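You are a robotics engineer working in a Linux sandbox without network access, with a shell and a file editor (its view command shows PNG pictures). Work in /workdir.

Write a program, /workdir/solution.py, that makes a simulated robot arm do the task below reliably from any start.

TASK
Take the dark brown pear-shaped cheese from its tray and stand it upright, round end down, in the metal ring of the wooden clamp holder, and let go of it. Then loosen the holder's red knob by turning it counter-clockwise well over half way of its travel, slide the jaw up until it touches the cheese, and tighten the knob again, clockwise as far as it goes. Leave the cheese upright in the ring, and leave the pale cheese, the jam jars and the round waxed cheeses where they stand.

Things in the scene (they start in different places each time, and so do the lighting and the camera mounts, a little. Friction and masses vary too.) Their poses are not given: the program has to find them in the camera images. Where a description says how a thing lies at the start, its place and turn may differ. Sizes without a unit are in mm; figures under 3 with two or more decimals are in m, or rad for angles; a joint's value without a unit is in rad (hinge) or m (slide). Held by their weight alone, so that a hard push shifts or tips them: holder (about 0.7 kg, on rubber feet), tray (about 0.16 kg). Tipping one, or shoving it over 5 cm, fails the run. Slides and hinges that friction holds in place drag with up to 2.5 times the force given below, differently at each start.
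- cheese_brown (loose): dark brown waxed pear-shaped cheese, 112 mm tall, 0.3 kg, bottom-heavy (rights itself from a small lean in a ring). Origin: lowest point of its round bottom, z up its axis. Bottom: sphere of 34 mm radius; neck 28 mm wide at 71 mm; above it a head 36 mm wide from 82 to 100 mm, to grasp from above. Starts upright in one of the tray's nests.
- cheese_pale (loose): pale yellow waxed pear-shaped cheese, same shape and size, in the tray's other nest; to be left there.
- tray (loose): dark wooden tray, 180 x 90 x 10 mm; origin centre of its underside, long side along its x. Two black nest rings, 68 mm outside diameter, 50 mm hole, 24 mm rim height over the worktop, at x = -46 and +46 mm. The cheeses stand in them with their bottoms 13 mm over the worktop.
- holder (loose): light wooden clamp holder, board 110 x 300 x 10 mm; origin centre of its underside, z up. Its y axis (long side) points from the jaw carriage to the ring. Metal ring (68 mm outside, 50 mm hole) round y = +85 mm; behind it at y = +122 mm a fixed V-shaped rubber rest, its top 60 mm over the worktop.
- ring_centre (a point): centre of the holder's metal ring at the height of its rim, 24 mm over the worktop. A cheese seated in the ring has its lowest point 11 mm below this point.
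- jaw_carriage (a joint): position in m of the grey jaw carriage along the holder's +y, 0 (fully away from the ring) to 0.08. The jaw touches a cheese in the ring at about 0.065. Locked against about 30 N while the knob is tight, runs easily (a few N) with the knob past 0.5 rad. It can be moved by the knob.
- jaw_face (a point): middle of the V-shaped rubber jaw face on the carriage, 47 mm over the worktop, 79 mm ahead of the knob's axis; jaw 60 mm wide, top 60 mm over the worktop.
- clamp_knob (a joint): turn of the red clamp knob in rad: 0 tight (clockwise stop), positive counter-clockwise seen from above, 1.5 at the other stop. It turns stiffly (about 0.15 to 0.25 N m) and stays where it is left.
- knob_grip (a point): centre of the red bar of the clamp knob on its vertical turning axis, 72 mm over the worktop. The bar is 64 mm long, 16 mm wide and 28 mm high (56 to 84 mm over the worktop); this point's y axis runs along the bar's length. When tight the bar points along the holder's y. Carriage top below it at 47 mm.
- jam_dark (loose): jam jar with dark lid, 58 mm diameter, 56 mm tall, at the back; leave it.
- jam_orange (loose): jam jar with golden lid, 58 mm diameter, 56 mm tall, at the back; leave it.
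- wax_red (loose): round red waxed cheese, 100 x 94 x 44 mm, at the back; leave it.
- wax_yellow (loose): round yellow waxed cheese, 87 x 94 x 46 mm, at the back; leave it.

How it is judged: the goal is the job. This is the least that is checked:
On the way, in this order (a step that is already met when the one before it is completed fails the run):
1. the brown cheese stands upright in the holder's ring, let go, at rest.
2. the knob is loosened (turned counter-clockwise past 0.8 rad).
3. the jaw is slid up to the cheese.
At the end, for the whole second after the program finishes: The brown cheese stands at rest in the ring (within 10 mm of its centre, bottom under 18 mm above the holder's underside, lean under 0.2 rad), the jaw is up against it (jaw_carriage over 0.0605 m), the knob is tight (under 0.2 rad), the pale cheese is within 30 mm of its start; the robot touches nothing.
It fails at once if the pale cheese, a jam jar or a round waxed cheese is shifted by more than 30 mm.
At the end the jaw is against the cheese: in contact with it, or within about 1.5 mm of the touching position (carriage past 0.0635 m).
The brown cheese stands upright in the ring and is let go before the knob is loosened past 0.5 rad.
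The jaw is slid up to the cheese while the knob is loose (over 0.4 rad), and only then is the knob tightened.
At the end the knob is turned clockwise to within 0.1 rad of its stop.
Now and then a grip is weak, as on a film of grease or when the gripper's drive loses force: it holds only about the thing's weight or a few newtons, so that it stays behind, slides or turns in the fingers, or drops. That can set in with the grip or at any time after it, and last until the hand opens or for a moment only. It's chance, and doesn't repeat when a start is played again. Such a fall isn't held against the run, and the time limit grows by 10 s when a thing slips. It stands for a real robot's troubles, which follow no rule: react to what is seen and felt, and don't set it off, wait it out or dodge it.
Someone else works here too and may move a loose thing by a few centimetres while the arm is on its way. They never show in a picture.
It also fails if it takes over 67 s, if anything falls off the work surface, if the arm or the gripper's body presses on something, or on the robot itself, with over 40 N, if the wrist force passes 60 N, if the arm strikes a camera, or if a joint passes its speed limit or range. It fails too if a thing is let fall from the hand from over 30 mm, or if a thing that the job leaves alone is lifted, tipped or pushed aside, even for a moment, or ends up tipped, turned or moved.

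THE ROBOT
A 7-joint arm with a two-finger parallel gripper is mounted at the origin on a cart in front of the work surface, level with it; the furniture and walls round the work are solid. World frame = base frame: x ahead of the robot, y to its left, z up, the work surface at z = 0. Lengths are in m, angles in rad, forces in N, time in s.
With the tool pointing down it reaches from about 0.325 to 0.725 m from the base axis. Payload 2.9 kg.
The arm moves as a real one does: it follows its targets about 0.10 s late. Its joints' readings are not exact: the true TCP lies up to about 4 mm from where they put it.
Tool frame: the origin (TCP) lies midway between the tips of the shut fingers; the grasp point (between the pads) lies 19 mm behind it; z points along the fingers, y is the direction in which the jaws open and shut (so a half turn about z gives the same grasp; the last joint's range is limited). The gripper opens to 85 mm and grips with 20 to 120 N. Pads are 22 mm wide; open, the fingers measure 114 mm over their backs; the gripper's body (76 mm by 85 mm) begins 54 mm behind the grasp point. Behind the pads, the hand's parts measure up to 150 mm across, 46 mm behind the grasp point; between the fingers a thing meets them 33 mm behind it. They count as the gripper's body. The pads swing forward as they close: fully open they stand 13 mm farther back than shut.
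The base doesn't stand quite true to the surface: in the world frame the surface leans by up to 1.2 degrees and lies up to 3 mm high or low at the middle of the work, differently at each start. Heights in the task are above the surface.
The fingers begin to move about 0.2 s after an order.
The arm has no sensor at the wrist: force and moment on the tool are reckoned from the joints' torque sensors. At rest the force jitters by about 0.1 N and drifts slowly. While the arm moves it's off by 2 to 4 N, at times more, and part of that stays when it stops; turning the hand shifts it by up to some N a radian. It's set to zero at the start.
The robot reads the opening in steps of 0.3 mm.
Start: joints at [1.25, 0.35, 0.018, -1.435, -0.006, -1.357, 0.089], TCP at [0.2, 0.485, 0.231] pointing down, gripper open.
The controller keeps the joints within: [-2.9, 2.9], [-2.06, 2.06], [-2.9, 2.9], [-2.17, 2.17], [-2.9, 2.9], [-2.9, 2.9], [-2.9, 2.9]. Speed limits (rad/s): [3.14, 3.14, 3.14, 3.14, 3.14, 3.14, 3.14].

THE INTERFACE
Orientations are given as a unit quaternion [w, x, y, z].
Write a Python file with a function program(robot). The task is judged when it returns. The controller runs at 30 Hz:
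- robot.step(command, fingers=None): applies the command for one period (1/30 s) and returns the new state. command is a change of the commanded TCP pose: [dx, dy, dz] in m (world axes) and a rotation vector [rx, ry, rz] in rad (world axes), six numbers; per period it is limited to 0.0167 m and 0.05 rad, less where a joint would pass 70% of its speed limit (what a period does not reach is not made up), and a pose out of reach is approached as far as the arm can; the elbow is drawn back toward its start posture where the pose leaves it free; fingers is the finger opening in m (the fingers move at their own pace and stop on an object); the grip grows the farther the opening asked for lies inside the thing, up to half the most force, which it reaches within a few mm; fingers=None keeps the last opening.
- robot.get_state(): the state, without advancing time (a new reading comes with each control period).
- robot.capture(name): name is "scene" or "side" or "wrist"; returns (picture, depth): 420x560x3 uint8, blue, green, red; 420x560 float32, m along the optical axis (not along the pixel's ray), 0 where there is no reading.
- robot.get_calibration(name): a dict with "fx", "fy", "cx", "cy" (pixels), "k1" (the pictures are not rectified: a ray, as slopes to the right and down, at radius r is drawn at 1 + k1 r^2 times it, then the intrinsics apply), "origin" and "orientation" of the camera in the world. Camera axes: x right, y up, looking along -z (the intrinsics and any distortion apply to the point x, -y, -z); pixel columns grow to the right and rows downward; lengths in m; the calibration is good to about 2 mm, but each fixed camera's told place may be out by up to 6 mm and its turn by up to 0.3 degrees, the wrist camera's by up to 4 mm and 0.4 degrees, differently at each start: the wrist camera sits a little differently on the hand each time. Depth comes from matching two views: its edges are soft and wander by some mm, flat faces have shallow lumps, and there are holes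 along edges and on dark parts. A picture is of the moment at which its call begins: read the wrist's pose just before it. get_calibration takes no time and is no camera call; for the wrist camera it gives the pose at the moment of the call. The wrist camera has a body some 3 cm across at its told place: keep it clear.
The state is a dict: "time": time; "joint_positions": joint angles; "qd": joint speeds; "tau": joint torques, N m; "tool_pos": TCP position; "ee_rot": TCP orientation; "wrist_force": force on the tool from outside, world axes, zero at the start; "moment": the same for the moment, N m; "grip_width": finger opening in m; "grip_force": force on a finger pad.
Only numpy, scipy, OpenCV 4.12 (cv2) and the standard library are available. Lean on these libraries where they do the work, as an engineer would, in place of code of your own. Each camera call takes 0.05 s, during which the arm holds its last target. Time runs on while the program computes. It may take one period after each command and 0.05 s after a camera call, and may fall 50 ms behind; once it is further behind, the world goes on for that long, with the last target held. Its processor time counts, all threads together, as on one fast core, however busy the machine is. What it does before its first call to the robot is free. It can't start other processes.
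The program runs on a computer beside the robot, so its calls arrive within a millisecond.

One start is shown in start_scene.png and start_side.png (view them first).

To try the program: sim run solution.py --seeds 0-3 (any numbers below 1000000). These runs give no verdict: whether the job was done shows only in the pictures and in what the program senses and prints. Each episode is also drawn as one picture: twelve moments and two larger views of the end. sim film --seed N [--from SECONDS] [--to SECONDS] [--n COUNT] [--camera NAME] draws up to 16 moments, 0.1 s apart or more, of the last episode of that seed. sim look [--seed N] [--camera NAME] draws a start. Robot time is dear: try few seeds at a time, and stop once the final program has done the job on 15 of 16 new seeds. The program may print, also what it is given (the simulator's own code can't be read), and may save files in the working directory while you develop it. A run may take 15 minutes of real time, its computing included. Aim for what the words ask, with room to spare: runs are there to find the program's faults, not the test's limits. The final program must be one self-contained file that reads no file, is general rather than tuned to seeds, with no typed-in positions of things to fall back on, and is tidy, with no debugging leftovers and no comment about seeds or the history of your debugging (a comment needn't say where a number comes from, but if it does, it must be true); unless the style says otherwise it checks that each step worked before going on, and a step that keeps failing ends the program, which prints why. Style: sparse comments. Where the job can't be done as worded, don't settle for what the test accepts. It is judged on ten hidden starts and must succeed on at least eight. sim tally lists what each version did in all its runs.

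View /workdir/start_scene.png

View /workdir/start_side.png

```bash
cd /workdir; ls -la; sim --help; sim run --help; sim look --help; sim film --help; nproc; python3 -V
```

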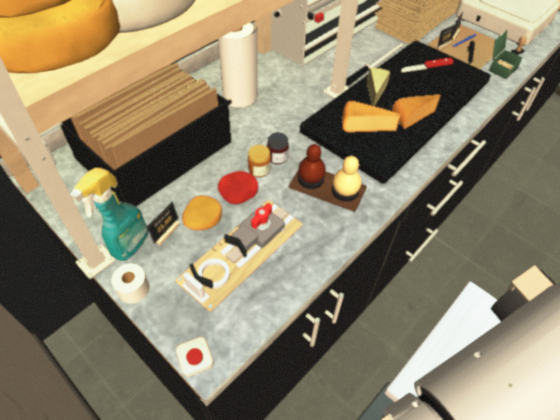

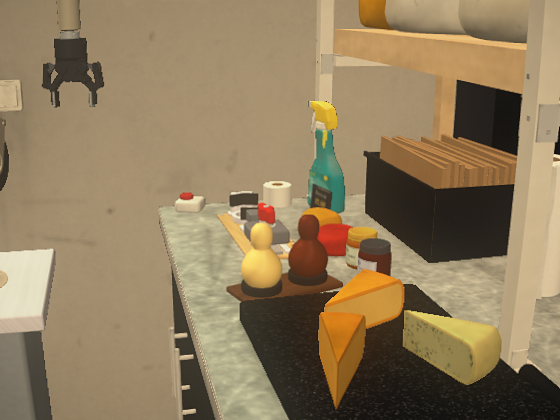

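```text
total 672
drwxr-xr-x  3 agent agent   4096 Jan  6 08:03 .
drwxr-xr-x 23 root  root    4096 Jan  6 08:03 ..
drwxr-xr-x  2 agent agent   4096 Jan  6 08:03 pics
-rw-r--r--  1 agent agent 393443 Jan  1  1970 start_scene.png
-rw-r--r--  1 agent agent 275057 Jan  1  1970 start_side.png
usage: sim [-h] {run,look,film,tally} ...

positional arguments:
  {run,look,film,tally}

options:
  -h, --help            show this help message and exit
usage: sim run [-h] [--seeds SEEDS] [--film] program

positional arguments:
  program

options:
  -h, --help     show this help message and exit
  --seeds SEEDS
  --film
usage: sim look [-h] [--seed SEED] [--camera CAMERA]

options:
  -h, --help       show this help message and exit
  --seed SEED
  --camera CAMERA
usage: sim film [-h] [--seed SEED] [--from START] [--to STOP] [--n N]
                [--camera CAMERA]

options:
  -h, --help       show this help message and exit
  --seed SEED
  --from START
  --to STOP
  --n N
  --camera CAMERA
4
Python 3.13.15
```

```bash
cd /workdir; for s in 1 2 3; do sim look --seed $s; done; sim look --seed 1 --camera wrist; ls pics
cat > probe.py <<'E'
import numpy as np, cv2, pickle
def program(robot):
    s=robot.get_state(); print(s)
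    d={'s':s}
    for n in ('scene','side','wrist'):
        c=robot.get_calibration(n); print(n,c)
        d[n]=(c,)+tuple(robot.capture(n))
    import time
    pickle.dump(d,open('/workdir/p_%d.pkl'%(abs(hash(d['scene'][1].tobytes()))%100000),'wb'))
E
sim run probe.py --seeds 0; ls
```

```text
picture: /workdir/pics/look_1.png
picture: /workdir/pics/look_2.png
picture: /workdir/pics/look_3.png
picture: /workdir/pics/look_4.png
look_1.png
look_2.png
look_3.png
look_4.png
seed 0: ran (1.45 s)
  peaks (forces smoothed over 0.04 s; joint_speed as a share of its limit): {'wrist_N': 0.01, 'joint_speed': 0.0}
  printed:
    {'time': 0.0, 'joint_positions': array([ 1.24825806,  0.35473219,  0.0222591 , -1.43476202, -0.00615368,
           -1.35566942,  0.09088402]), 'qd': array([-2.00830345e-03, -8.39798395e-04, -1.78575599e-03,  7.65025740e-04,
            3.80361880e-05,  3.34505558e-03,  3.53057542e-04]), 'tau': array([-7.71171021e-02, -2.38855419e+01, -1.60319316e+00,  1.71936503e+01,
           -2.07732269e+00, -1.01744096e-01,  1.13383217e-02]), 'tool_pos': array([0.19951488, 0.48639819, 0.22842029]), 'ee_rot': array([ 4.26462106e-04,  8.31047464e-01,  5.56198108e-01, -1.89615933e-03]), 'wrist_force': array([0., 0., 0.]), 'moment': array([-0.00300176, -0.00194165, -0.00451512]), 'grip_force': 0.0, 'grip_width': 0.08544}
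    scene {'fx': 446.3381781353883, 'fy': 446.3381781353883, 'cx': 269.9655282437081, 'cy': 207.19498313902287, 'k1': -0.08727693937910916, 'origin': array([0.13333934, 0.47625581, 0.84765441]), 'orientation': array([-0.32316042, -0.12521645,  0.30658059,  0.88650805])}
    side {'fx': 691.0163272267372, 'fy': 691.0163272267372, 'cx': 275.86095324403016, 'cy': 210.93285590327037, 'k1': -0.16693912368991015, 'origin': array([ 0.23800711, -1.18924597,  0.45497562]), 'orientation': array([ 0.79396102,  0.59243661, -0.0708049 , -0.1167537 ])}
    wrist {'fx': 418.2180563820571, 'fy': 418.2180563820571, 'cx': 277.60827105915354, 'cy': 207.4265946361444, 'k1': -0.009443061364333332, 'origin': array([0.22977053, 0.56601514, 0.37056002]), 'orientation': array([ 0.96760926, -0.1607366 ,  0.03256549, -0.19192592])}
1 run
p_92673.pkl
pics
probe.py
start_scene.png
start_side.png
```

```bash
cd /workdir; python3 -c "
import cv2,numpy as np,pickle
ims=[cv2.imread(f'pics/look_{i}.png') for i in (1,2,3,4)]
print([i.shape for i in ims])
cv2.imwrite('m.png',np.vstack([np.hstack(ims[:2]),np.hstack(ims[2:])]))
"
```

View /workdir/m.png

```text
[(420, 560, 3), (420, 560, 3), (420, 560, 3), (420, 560, 3)]
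```

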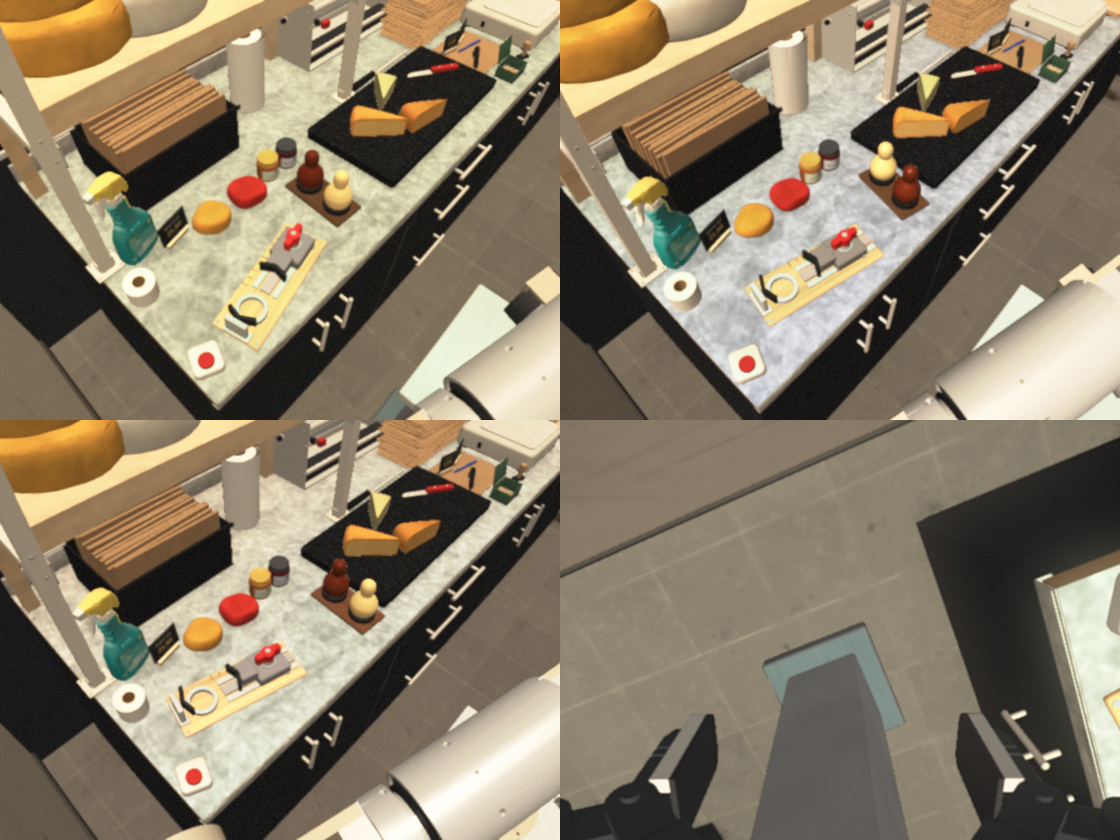

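```bash
cd /workdir; cat > util.py <<'E'
import numpy as np, cv2, pickle
from scipy.spatial.transform import Rotation as Rot
def R(q): return Rot.from_quat([q[1],q[2],q[3],q[0]]).as_matrix()
def cloud(c,dep):
    v,u=np.mgrid[:420,:560]
    xd=(u-c['cx'])/c['fx']; yd=(v-c['cy'])/c['fy']
    x,y=xd.copy(),yd.copy()
    for _ in range(8):
        f=1+c['k1']*(x*x+y*y); x,y=xd/f,yd/f
    P=np.stack([x*dep,-y*dep,-dep],-1)
    return P@R(c['orientation']).T+c['origin']
def top(c,im,dep,x0=-0.1,x1=1.0,y0=-0.6,y1=0.7,res=0.002,zmin=-.05,zmax=.3):
    P=cloud(c,dep); m=(dep>0)&(P[...,2]>zmin)&(P[...,2]<zmax)
    P=P[m];C=im[m]; o=np.argsort(P[:,2]);P=P[o];C=C[o]
    H,W=int((x1-x0)/res),int((y1-y0)/res)
    r=((x1-P[:,0])/res).astype(int);q=((y1-P[:,1])/res).astype(int)
    k=(r>=0)&(r<H)&(q>=0)&(q<W)
    a=np.zeros((H,W,3),np.uint8);h=np.zeros((H,W),np.float32)+zmin
    a[r[k],q[k]]=C[k];h[r[k],q[k]]=P[k,2]
    return a,cv2.applyColorMap(((h-zmin)/(zmax-zmin)*255).astype(np.uint8),cv2.COLORMAP_TURBO)
E
python3 -c "
from util import *
d=pickle.load(open('p_92673.pkl','rb'))
a,h=top(*d['scene'],zmax=.6)
for i in range(0,11):
  cv2.line(h,(0,i*50),(650,i*50),(255,255,255),1); cv2.putText(h,'%.1f'%(1-i*.1),(0,i*50+12),0,.4,(255,255,255))
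for i in range(0,13):
  cv2.line(h,(i*50,0),(i*50,550),(255,255,255),1); cv2.putText(h,'%.1f'%(.7-i*.1),(i*50,545),0,.4,(255,255,255))
cv2.imwrite('m.png',np.hstack([a,h]))
s=d['s'];Rt=R(s['ee_rot']);c=d['wrist'][0]
print(Rt);print(Rt.T@(c['origin']-s['tool_pos']));print(Rt.T@R(c['orientation']))
"
```

View /workdir/m.png

```text
[[ 0.38128014  0.92445567 -0.0026772 ]
 [ 0.92445244 -0.38128697 -0.0028181 ]
 [-0.00362599 -0.00140046 -0.99999245]]
[ 0.08462256 -0.00258597 -0.14244403]
[[-6.49958044e-04  9.47374379e-01  3.20127104e-01]
 [ 9.99999786e-01  6.40018756e-04  1.36260042e-04]
 [-7.57980785e-05  3.20127124e-01 -9.47374592e-01]]
```

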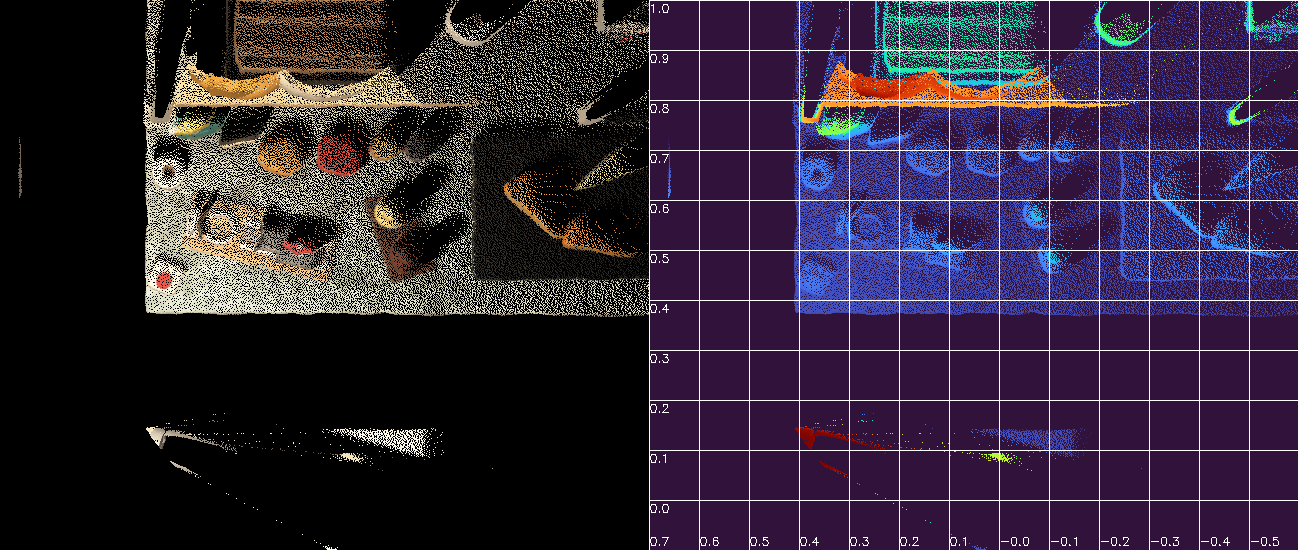

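```bash
cd /workdir; mkdir -p data; cat > probe.py <<'E'
import numpy as np, cv2, pickle, zlib
from scipy.spatial.transform import Rotation as Rot
def R(q): return Rot.from_quat([q[1],q[2],q[3],q[0]])
def down(yaw): return Rot.from_euler('z',yaw)*Rot.from_euler('x',np.pi)
def program(robot):
    s=robot.get_state(); d=[]
    def snap(n):
        s=robot.get_state(); c=robot.get_calibration(n); d.append((n,s,c)+tuple(robot.capture(n)))
        if n=='wrist':
            Rt=R(s['ee_rot']).as_matrix(); print(round(s['time'],2),s['tool_pos'].round(4),(Rt.T@(c['origin']-s['tool_pos'])).round(4),s['joint_positions'].round(2),s['wrist_force'].round(2),s['moment'].round(3),s['grip_width'])
    def move(p,yaw,f=None):
        s=robot.get_state(); dp=np.array(p)-s['tool_pos']; dr=(down(yaw)*R(s['ee_rot']).inv()).as_rotvec()
        n=int(max(np.linalg.norm(dp)/0.012,np.linalg.norm(dr)/0.04,8)*1.57)+1
        u=np.diff(.5-.5*np.cos(np.linspace(0,np.pi,n+1)))
        for k in u: robot.step(np.r_[dp*k,dr*k],f)
        for i in range(10):
            s=robot.step(np.zeros(6))
            if i%3==0: print('   ',((s['tool_pos']-p)*1000).round(1),end='')
        print()
    snap('scene');snap('side');snap('wrist')
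    move([0.49,0.18,0.2],0.0,0.0);snap('wrist');snap('scene')
    move([0.5,-0.09,0.2],0.0,0.07);snap('wrist');snap('scene');snap('side')
    move([0.52,0.12,0.16],1.5,0.05);snap('wrist')
    pickle.dump(d,open('/workdir/data/a_%d.pkl'%(zlib.crc32(d[0][3].tobytes())%1000),'wb'))
E
sim run probe.py --seeds 0-2; ls data; python3 -c "
from util import *
import glob
rows=[]
for f in sorted(glob.glob('data/a_*')):
  d=pickle.load(open(f,'rb'))
  rows.append(np.hstack([d[i][3] for i in (3,5,8)]))
rows.append(np.hstack([cv2.applyColorMap((np.clip(d[i][4]/.45,0,1)*255).astype(np.uint8),cv2.COLORMAP_TURBO) for i in (3,5,8)]))
cv2.imwrite('m.png',np.vstack(rows))
"
```

View /workdir/m.png

```text
seed 0: ran (7.78 s)
  peaks (forces smoothed over 0.04 s; joint_speed as a share of its limit): {'wrist_N': 1.65, 'joint_speed': 0.25}
  printed:
    0.1 [0.1996 0.4864 0.2284] [ 0.0846 -0.0026 -0.1424] [ 1.25  0.35  0.02 -1.43 -0.01 -1.36  0.09] [ 0.12 -0.13  0.05] [-0.019 -0.022 -0.007] 0.08544
        [ 0.3 -5.6  4. ]    [ 0.6 -2.9  3.3]    [ 0.4 -0.6  2.7]    [0.1 2.  2.1]
    2.35 [0.4901 0.182  0.2021] [ 0.0846 -0.0026 -0.1424] [ 0.61  0.42 -0.25 -1.44  0.1  -1.29  0.36] [ 2.87 -4.27 -2.37] [-0.828 -0.449 -0.191] 0.0
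        [-2.5 -8.7  2.8]    [-1.1 -8.   2.2]    [-0.  -5.   1.5]    [ 1.1 -2.2  1.1]
    3.98 [ 0.5011 -0.0922  0.2011] [ 0.0846 -0.0026 -0.1424] [ 0.07  0.38 -0.23 -1.49  0.09 -1.27 -0.16] [ 1.57 -3.88 -0.32] [-0.659 -0.268 -0.133] 0.07008
        [-2.2 -5.4  1.3]    [-1.7 -2.9  0.8]    [-1.1 -3.7  0.7]    [-0.8 -4.3  0.6]
    6.43 [0.5192 0.1157 0.1606] [ 0.0846 -0.0026 -0.1424] [ 0.21  0.39  0.13 -1.56 -0.06 -1.19 -1.15] [-1.73  0.4  -0.92] [0.053 0.246 0.01 ] 0.049920000000000006
seed 1: ran (7.82 s)
  peaks (forces smoothed over 0.04 s; joint_speed as a share of its limit): {'wrist_N': 1.57, 'joint_speed': 0.25}
  printed:
    0.1 [0.1964 0.4871 0.2284] [ 0.0846 -0.0026 -0.1424] [ 1.25  0.35  0.02 -1.43 -0.01 -1.36  0.09] [-0.12 -0.03 -0.11] [-0.008  0.015 -0.018] 0.08544
        [ 2.8 -6.4  4. ]    [ 3.2 -3.7  3.2]    [ 3.  -1.4  2.6]    [2.7 1.3 2.1]
    2.35 [0.4927 0.1813 0.2021] [ 0.0846 -0.0026 -0.1424] [ 0.61  0.42 -0.24 -1.44  0.1  -1.29  0.36] [-3.22  0.65 -1.06] [ 0.045  0.181 -0.023] 0.0
        [-1.9 -8.5  2.7]    [-0.6 -7.7  2.2]    [ 0.4 -5.1  1.5]    [ 1.1 -4.1  1.2]
    3.98 [ 0.5011 -0.0941  0.2012] [ 0.0846 -0.0026 -0.1424] [ 0.07  0.38 -0.23 -1.49  0.09 -1.27 -0.16] [-4.71  1.25  0.27] [ 0.019  0.111 -0.026] 0.07008
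        [-2.5  0.1  1.2]    [-1.7  1.5  0.8]    [-0.9 -0.1  0.6]    [-0.5 -1.1  0.6]
    6.47 [0.5195 0.1189 0.1606] [ 0.0846 -0.0026 -0.1424] [ 0.21  0.4   0.13 -1.56 -0.06 -1.19 -1.14] [-1.18  2.93 -0.28] [0.053 0.059 0.16 ] 0.049920000000000006
seed 2: ran (7.82 s)
  peaks (forces smoothed over 0.04 s; joint_speed as a share of its limit): {'wrist_N': 1.85, 'joint_speed': 0.25}; upsets: ['holder was moved 19 mm at 5.5 s']
  printed:
    0.1 [0.1981 0.4839 0.2256] [ 0.0846 -0.0026 -0.1424] [ 1.25  0.35  0.02 -1.44 -0.   -1.36  0.09] [-0.33 -0.43 -0.57] [ 0.043  0.025 -0.03 ] 0.08544
        [ 1.4 -2.9  6.4]    [ 1.7 -0.3  5.7]    [1.6 1.8 5.1]    [1.3 4.4 4.6]
    2.35 [0.4913 0.1844 0.2046] [ 0.0846 -0.0026 -0.1424] [ 0.62  0.42 -0.24 -1.44  0.09 -1.29  0.36] [-1.75 -2.42  2.  ] [-0.007 -0.07  -0.13 ] 0.0
        [-2.2 -8.9  2.9]    [-0.9 -8.   2.3]    [ 0.2 -4.9  1.7]    [ 1.4 -1.6  1.2]
    4.02 [ 0.5014 -0.0916  0.2012] [ 0.0846 -0.0026 -0.1424] [ 0.07  0.38 -0.23 -1.49  0.09 -1.27 -0.16] [-1.03 -3.45  0.85] [ 0.108 -0.031 -0.044] 0.07008
        [-2.2 -5.   1.2]    [-1.7 -2.5  0.7]    [-1.1 -3.2  0.6]    [-0.8 -3.8  0.5]
    6.47 [0.5192 0.1162 0.1605] [ 0.0846 -0.0026 -0.1424] [ 0.21  0.39  0.13 -1.56 -0.06 -1.19 -1.14] [ 0.52 -1.59  0.17] [ 0.075  0.062 -0.111] 0.049920000000000006
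seed 0 drawn, picture: /workdir/pics/film_4_0.png
seed 1 drawn, picture: /workdir/pics/film_4_1.png
seed 2 drawn, picture: /workdir/pics/film_4_2.png
3 run
a_870.pkl
a_899.pkl
a_938.pkl
```

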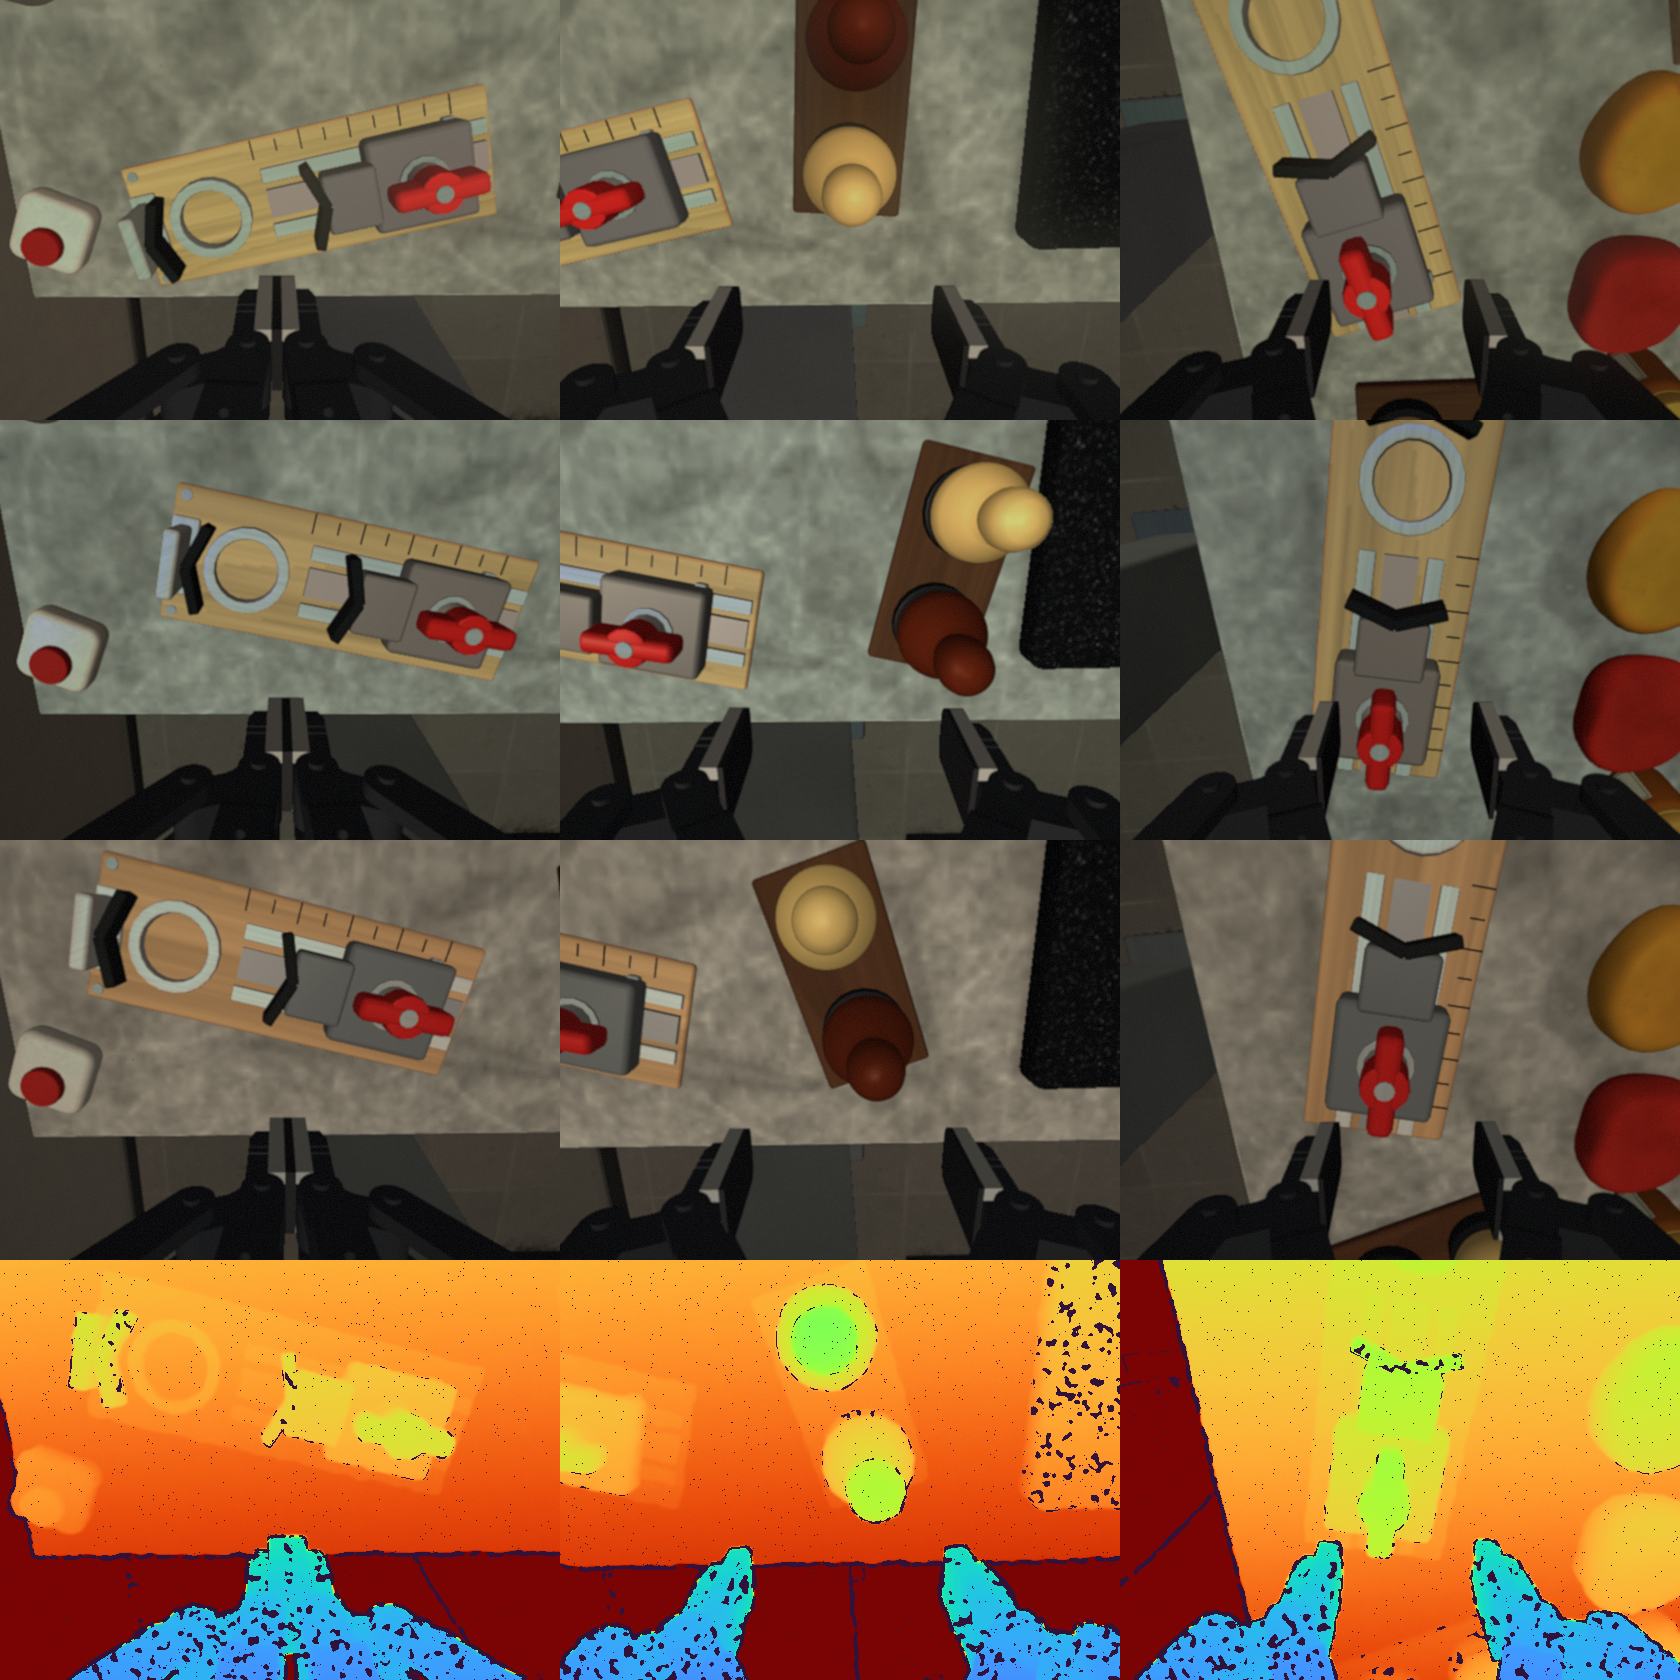

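```bash
cd /workdir; cat > an.py <<'E'
from util import *
import glob
rows=[]
for f in sorted(glob.glob('data/a_*')):
  d=pickle.load(open(f,'rb'))
  n,s,c,im,dep=d[3]
  print({k:c[k] for k in ('fx','cx','cy','k1')})
  P=(cloud(c,dep)-s['tool_pos'])@R(s['ee_rot'])
  m=(dep>0)&(dep<.2)
  for z0 in (-.005,-.01,-.015,-.02,-.025,-.03,-.035):
    k=m&(abs(P[...,2]-z0)<.0025)&(abs(P[...,1])<.02)
    print(z0,k.sum(),np.percentile(P[k][:,0],[25,50,75]).round(4),np.percentile(P[k][:,1],[2,50,98]).round(4))
  crop=cv2.resize(np.clip(im[260:360,225:335]*2.0,0,255).astype(np.uint8),None,fx=5,fy=5,interpolation=cv2.INTER_NEAREST)
  dd=cv2.resize(cv2.applyColorMap((np.clip((P[260:360,225:335,0]-.0)/.02,0,1)*255).astype(np.uint8),cv2.COLORMAP_TURBO),None,fx=5,fy=5,interpolation=cv2.INTER_NEAREST)
  rows.append(np.vstack([crop,dd]))
  for i in (0,3,5,8):
    n,s,c,im,dep=d[i];P=cloud(c,dep)
    k=(dep>0)&(abs(P[...,2])<.02)&(P[...,0]>.39)&(P[...,0]<.75)&(P[...,1]>-.22)&(P[...,1]<.39)
    Q=P[k];A=np.c_[Q[:,:2]-[.53,.1],np.ones(len(Q))];w=np.ones(len(Q),bool)
    for t in (.008,.005,.003,.003,.002):
      co=np.linalg.lstsq(A[w],Q[w,2],rcond=None)[0];w=abs(A@co-Q[:,2])<t
    print(n,co.round(4),w.mean().round(2),(A@co-Q[:,2])[w].std())
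cv2.imwrite('m.png',np.hstack(rows))
E
python3 an.py
```

View /workdir/m.png

```text
{'fx': 418.2180563820571, 'cx': 277.60827105915354, 'cy': 207.4265946361444, 'k1': -0.009443061364333332}
-0.005 97 [0.0059 0.0104 0.0112] [-0.0176 -0.0003  0.0123]
-0.01 337 [0.0079 0.0113 0.0117] [-0.017  -0.0025  0.0099]
-0.015 528 [0.0081 0.011  0.0117] [-0.0158 -0.0025  0.0098]
-0.02 552 [0.0079 0.0097 0.0116] [-0.0156 -0.003   0.0098]
-0.025 619 [0.008  0.0109 0.0118] [-0.0145 -0.0019  0.0101]
-0.03 637 [0.0081 0.0113 0.0117] [-0.0153 -0.0038  0.0098]
-0.035 541 [0.0109 0.0117 0.012 ] [-0.014  -0.0028  0.0092]
scene [-0.0162  0.0026 -0.0022] 0.5 0.0010788437114407836
wrist [-0.024  -0.0012  0.0002] 0.77 0.000759030875237516
wrist [-0.024   0.0007  0.0006] 0.79 0.000751368618373034
wrist [-0.0234 -0.0064  0.0006] 0.67 0.0007279306386864099
{'fx': 418.2180563820571, 'cx': 277.60827105915354, 'cy': 207.4265946361444, 'k1': -0.009443061364333332}
-0.005 125 [0.0072 0.01   0.0104] [-0.0144 -0.0003  0.0121]
-0.01 380 [0.0068 0.0101 0.0106] [-0.0143  0.0007  0.0117]
-0.015 564 [0.0067 0.0099 0.0106] [-0.012   0.0004  0.012 ]
-0.02 607 [0.0065 0.0097 0.0103] [-0.0124 -0.0002  0.0121]
-0.025 638 [0.0064 0.0094 0.0101] [-0.0129 -0.0003  0.0129]
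-0.03 605 [0.0067 0.0097 0.0102] [-0.0122  0.0003  0.0125]
-0.035 795 [0.0051 0.0095 0.0101] [-0.0118  0.0002  0.0117]
scene [ 0.004   0.0192 -0.0066] 0.48 0.0010887479502055372
wrist [-0.0019  0.0086 -0.0008] 0.76 0.0007553206278444418
wrist [-0.0026  0.0108 -0.0018] 0.76 0.0007598424968307822
wrist [ 0.0034  0.0102 -0.0009] 0.71 0.0007186388470824731
{'fx': 418.2180563820571, 'cx': 277.60827105915354, 'cy': 207.4265946361444, 'k1': -0.009443061364333332}
-0.005 99 [0.0046 0.0095 0.0108] [-0.0147  0.0016  0.0175]
-0.01 298 [0.007  0.011  0.0114] [-0.0118  0.0008  0.0152]
-0.015 460 [0.0071 0.0095 0.0113] [-0.0122 -0.0003  0.0137]
-0.02 555 [0.0072 0.0102 0.0112] [-0.0123 -0.0002  0.014 ]
-0.025 516 [0.0076 0.0109 0.0114] [-0.0119  0.0007  0.0142]
-0.03 721 [0.0074 0.0105 0.0112] [-0.0116  0.0009  0.0136]
-0.035 528 [0.01   0.0109 0.0113] [-0.0125  0.0011  0.0137]
scene [-0.0023  0.0169  0.003 ] 0.5 0.001087721722687904
wrist [-0.0072  0.0151  0.0027] 0.74 0.0007502500404706595
wrist [-0.0074  0.017   0.0042] 0.8 0.0007547989248286453
wrist [-0.0097  0.0062  0.0035] 0.74 0.0007211524274294481
```

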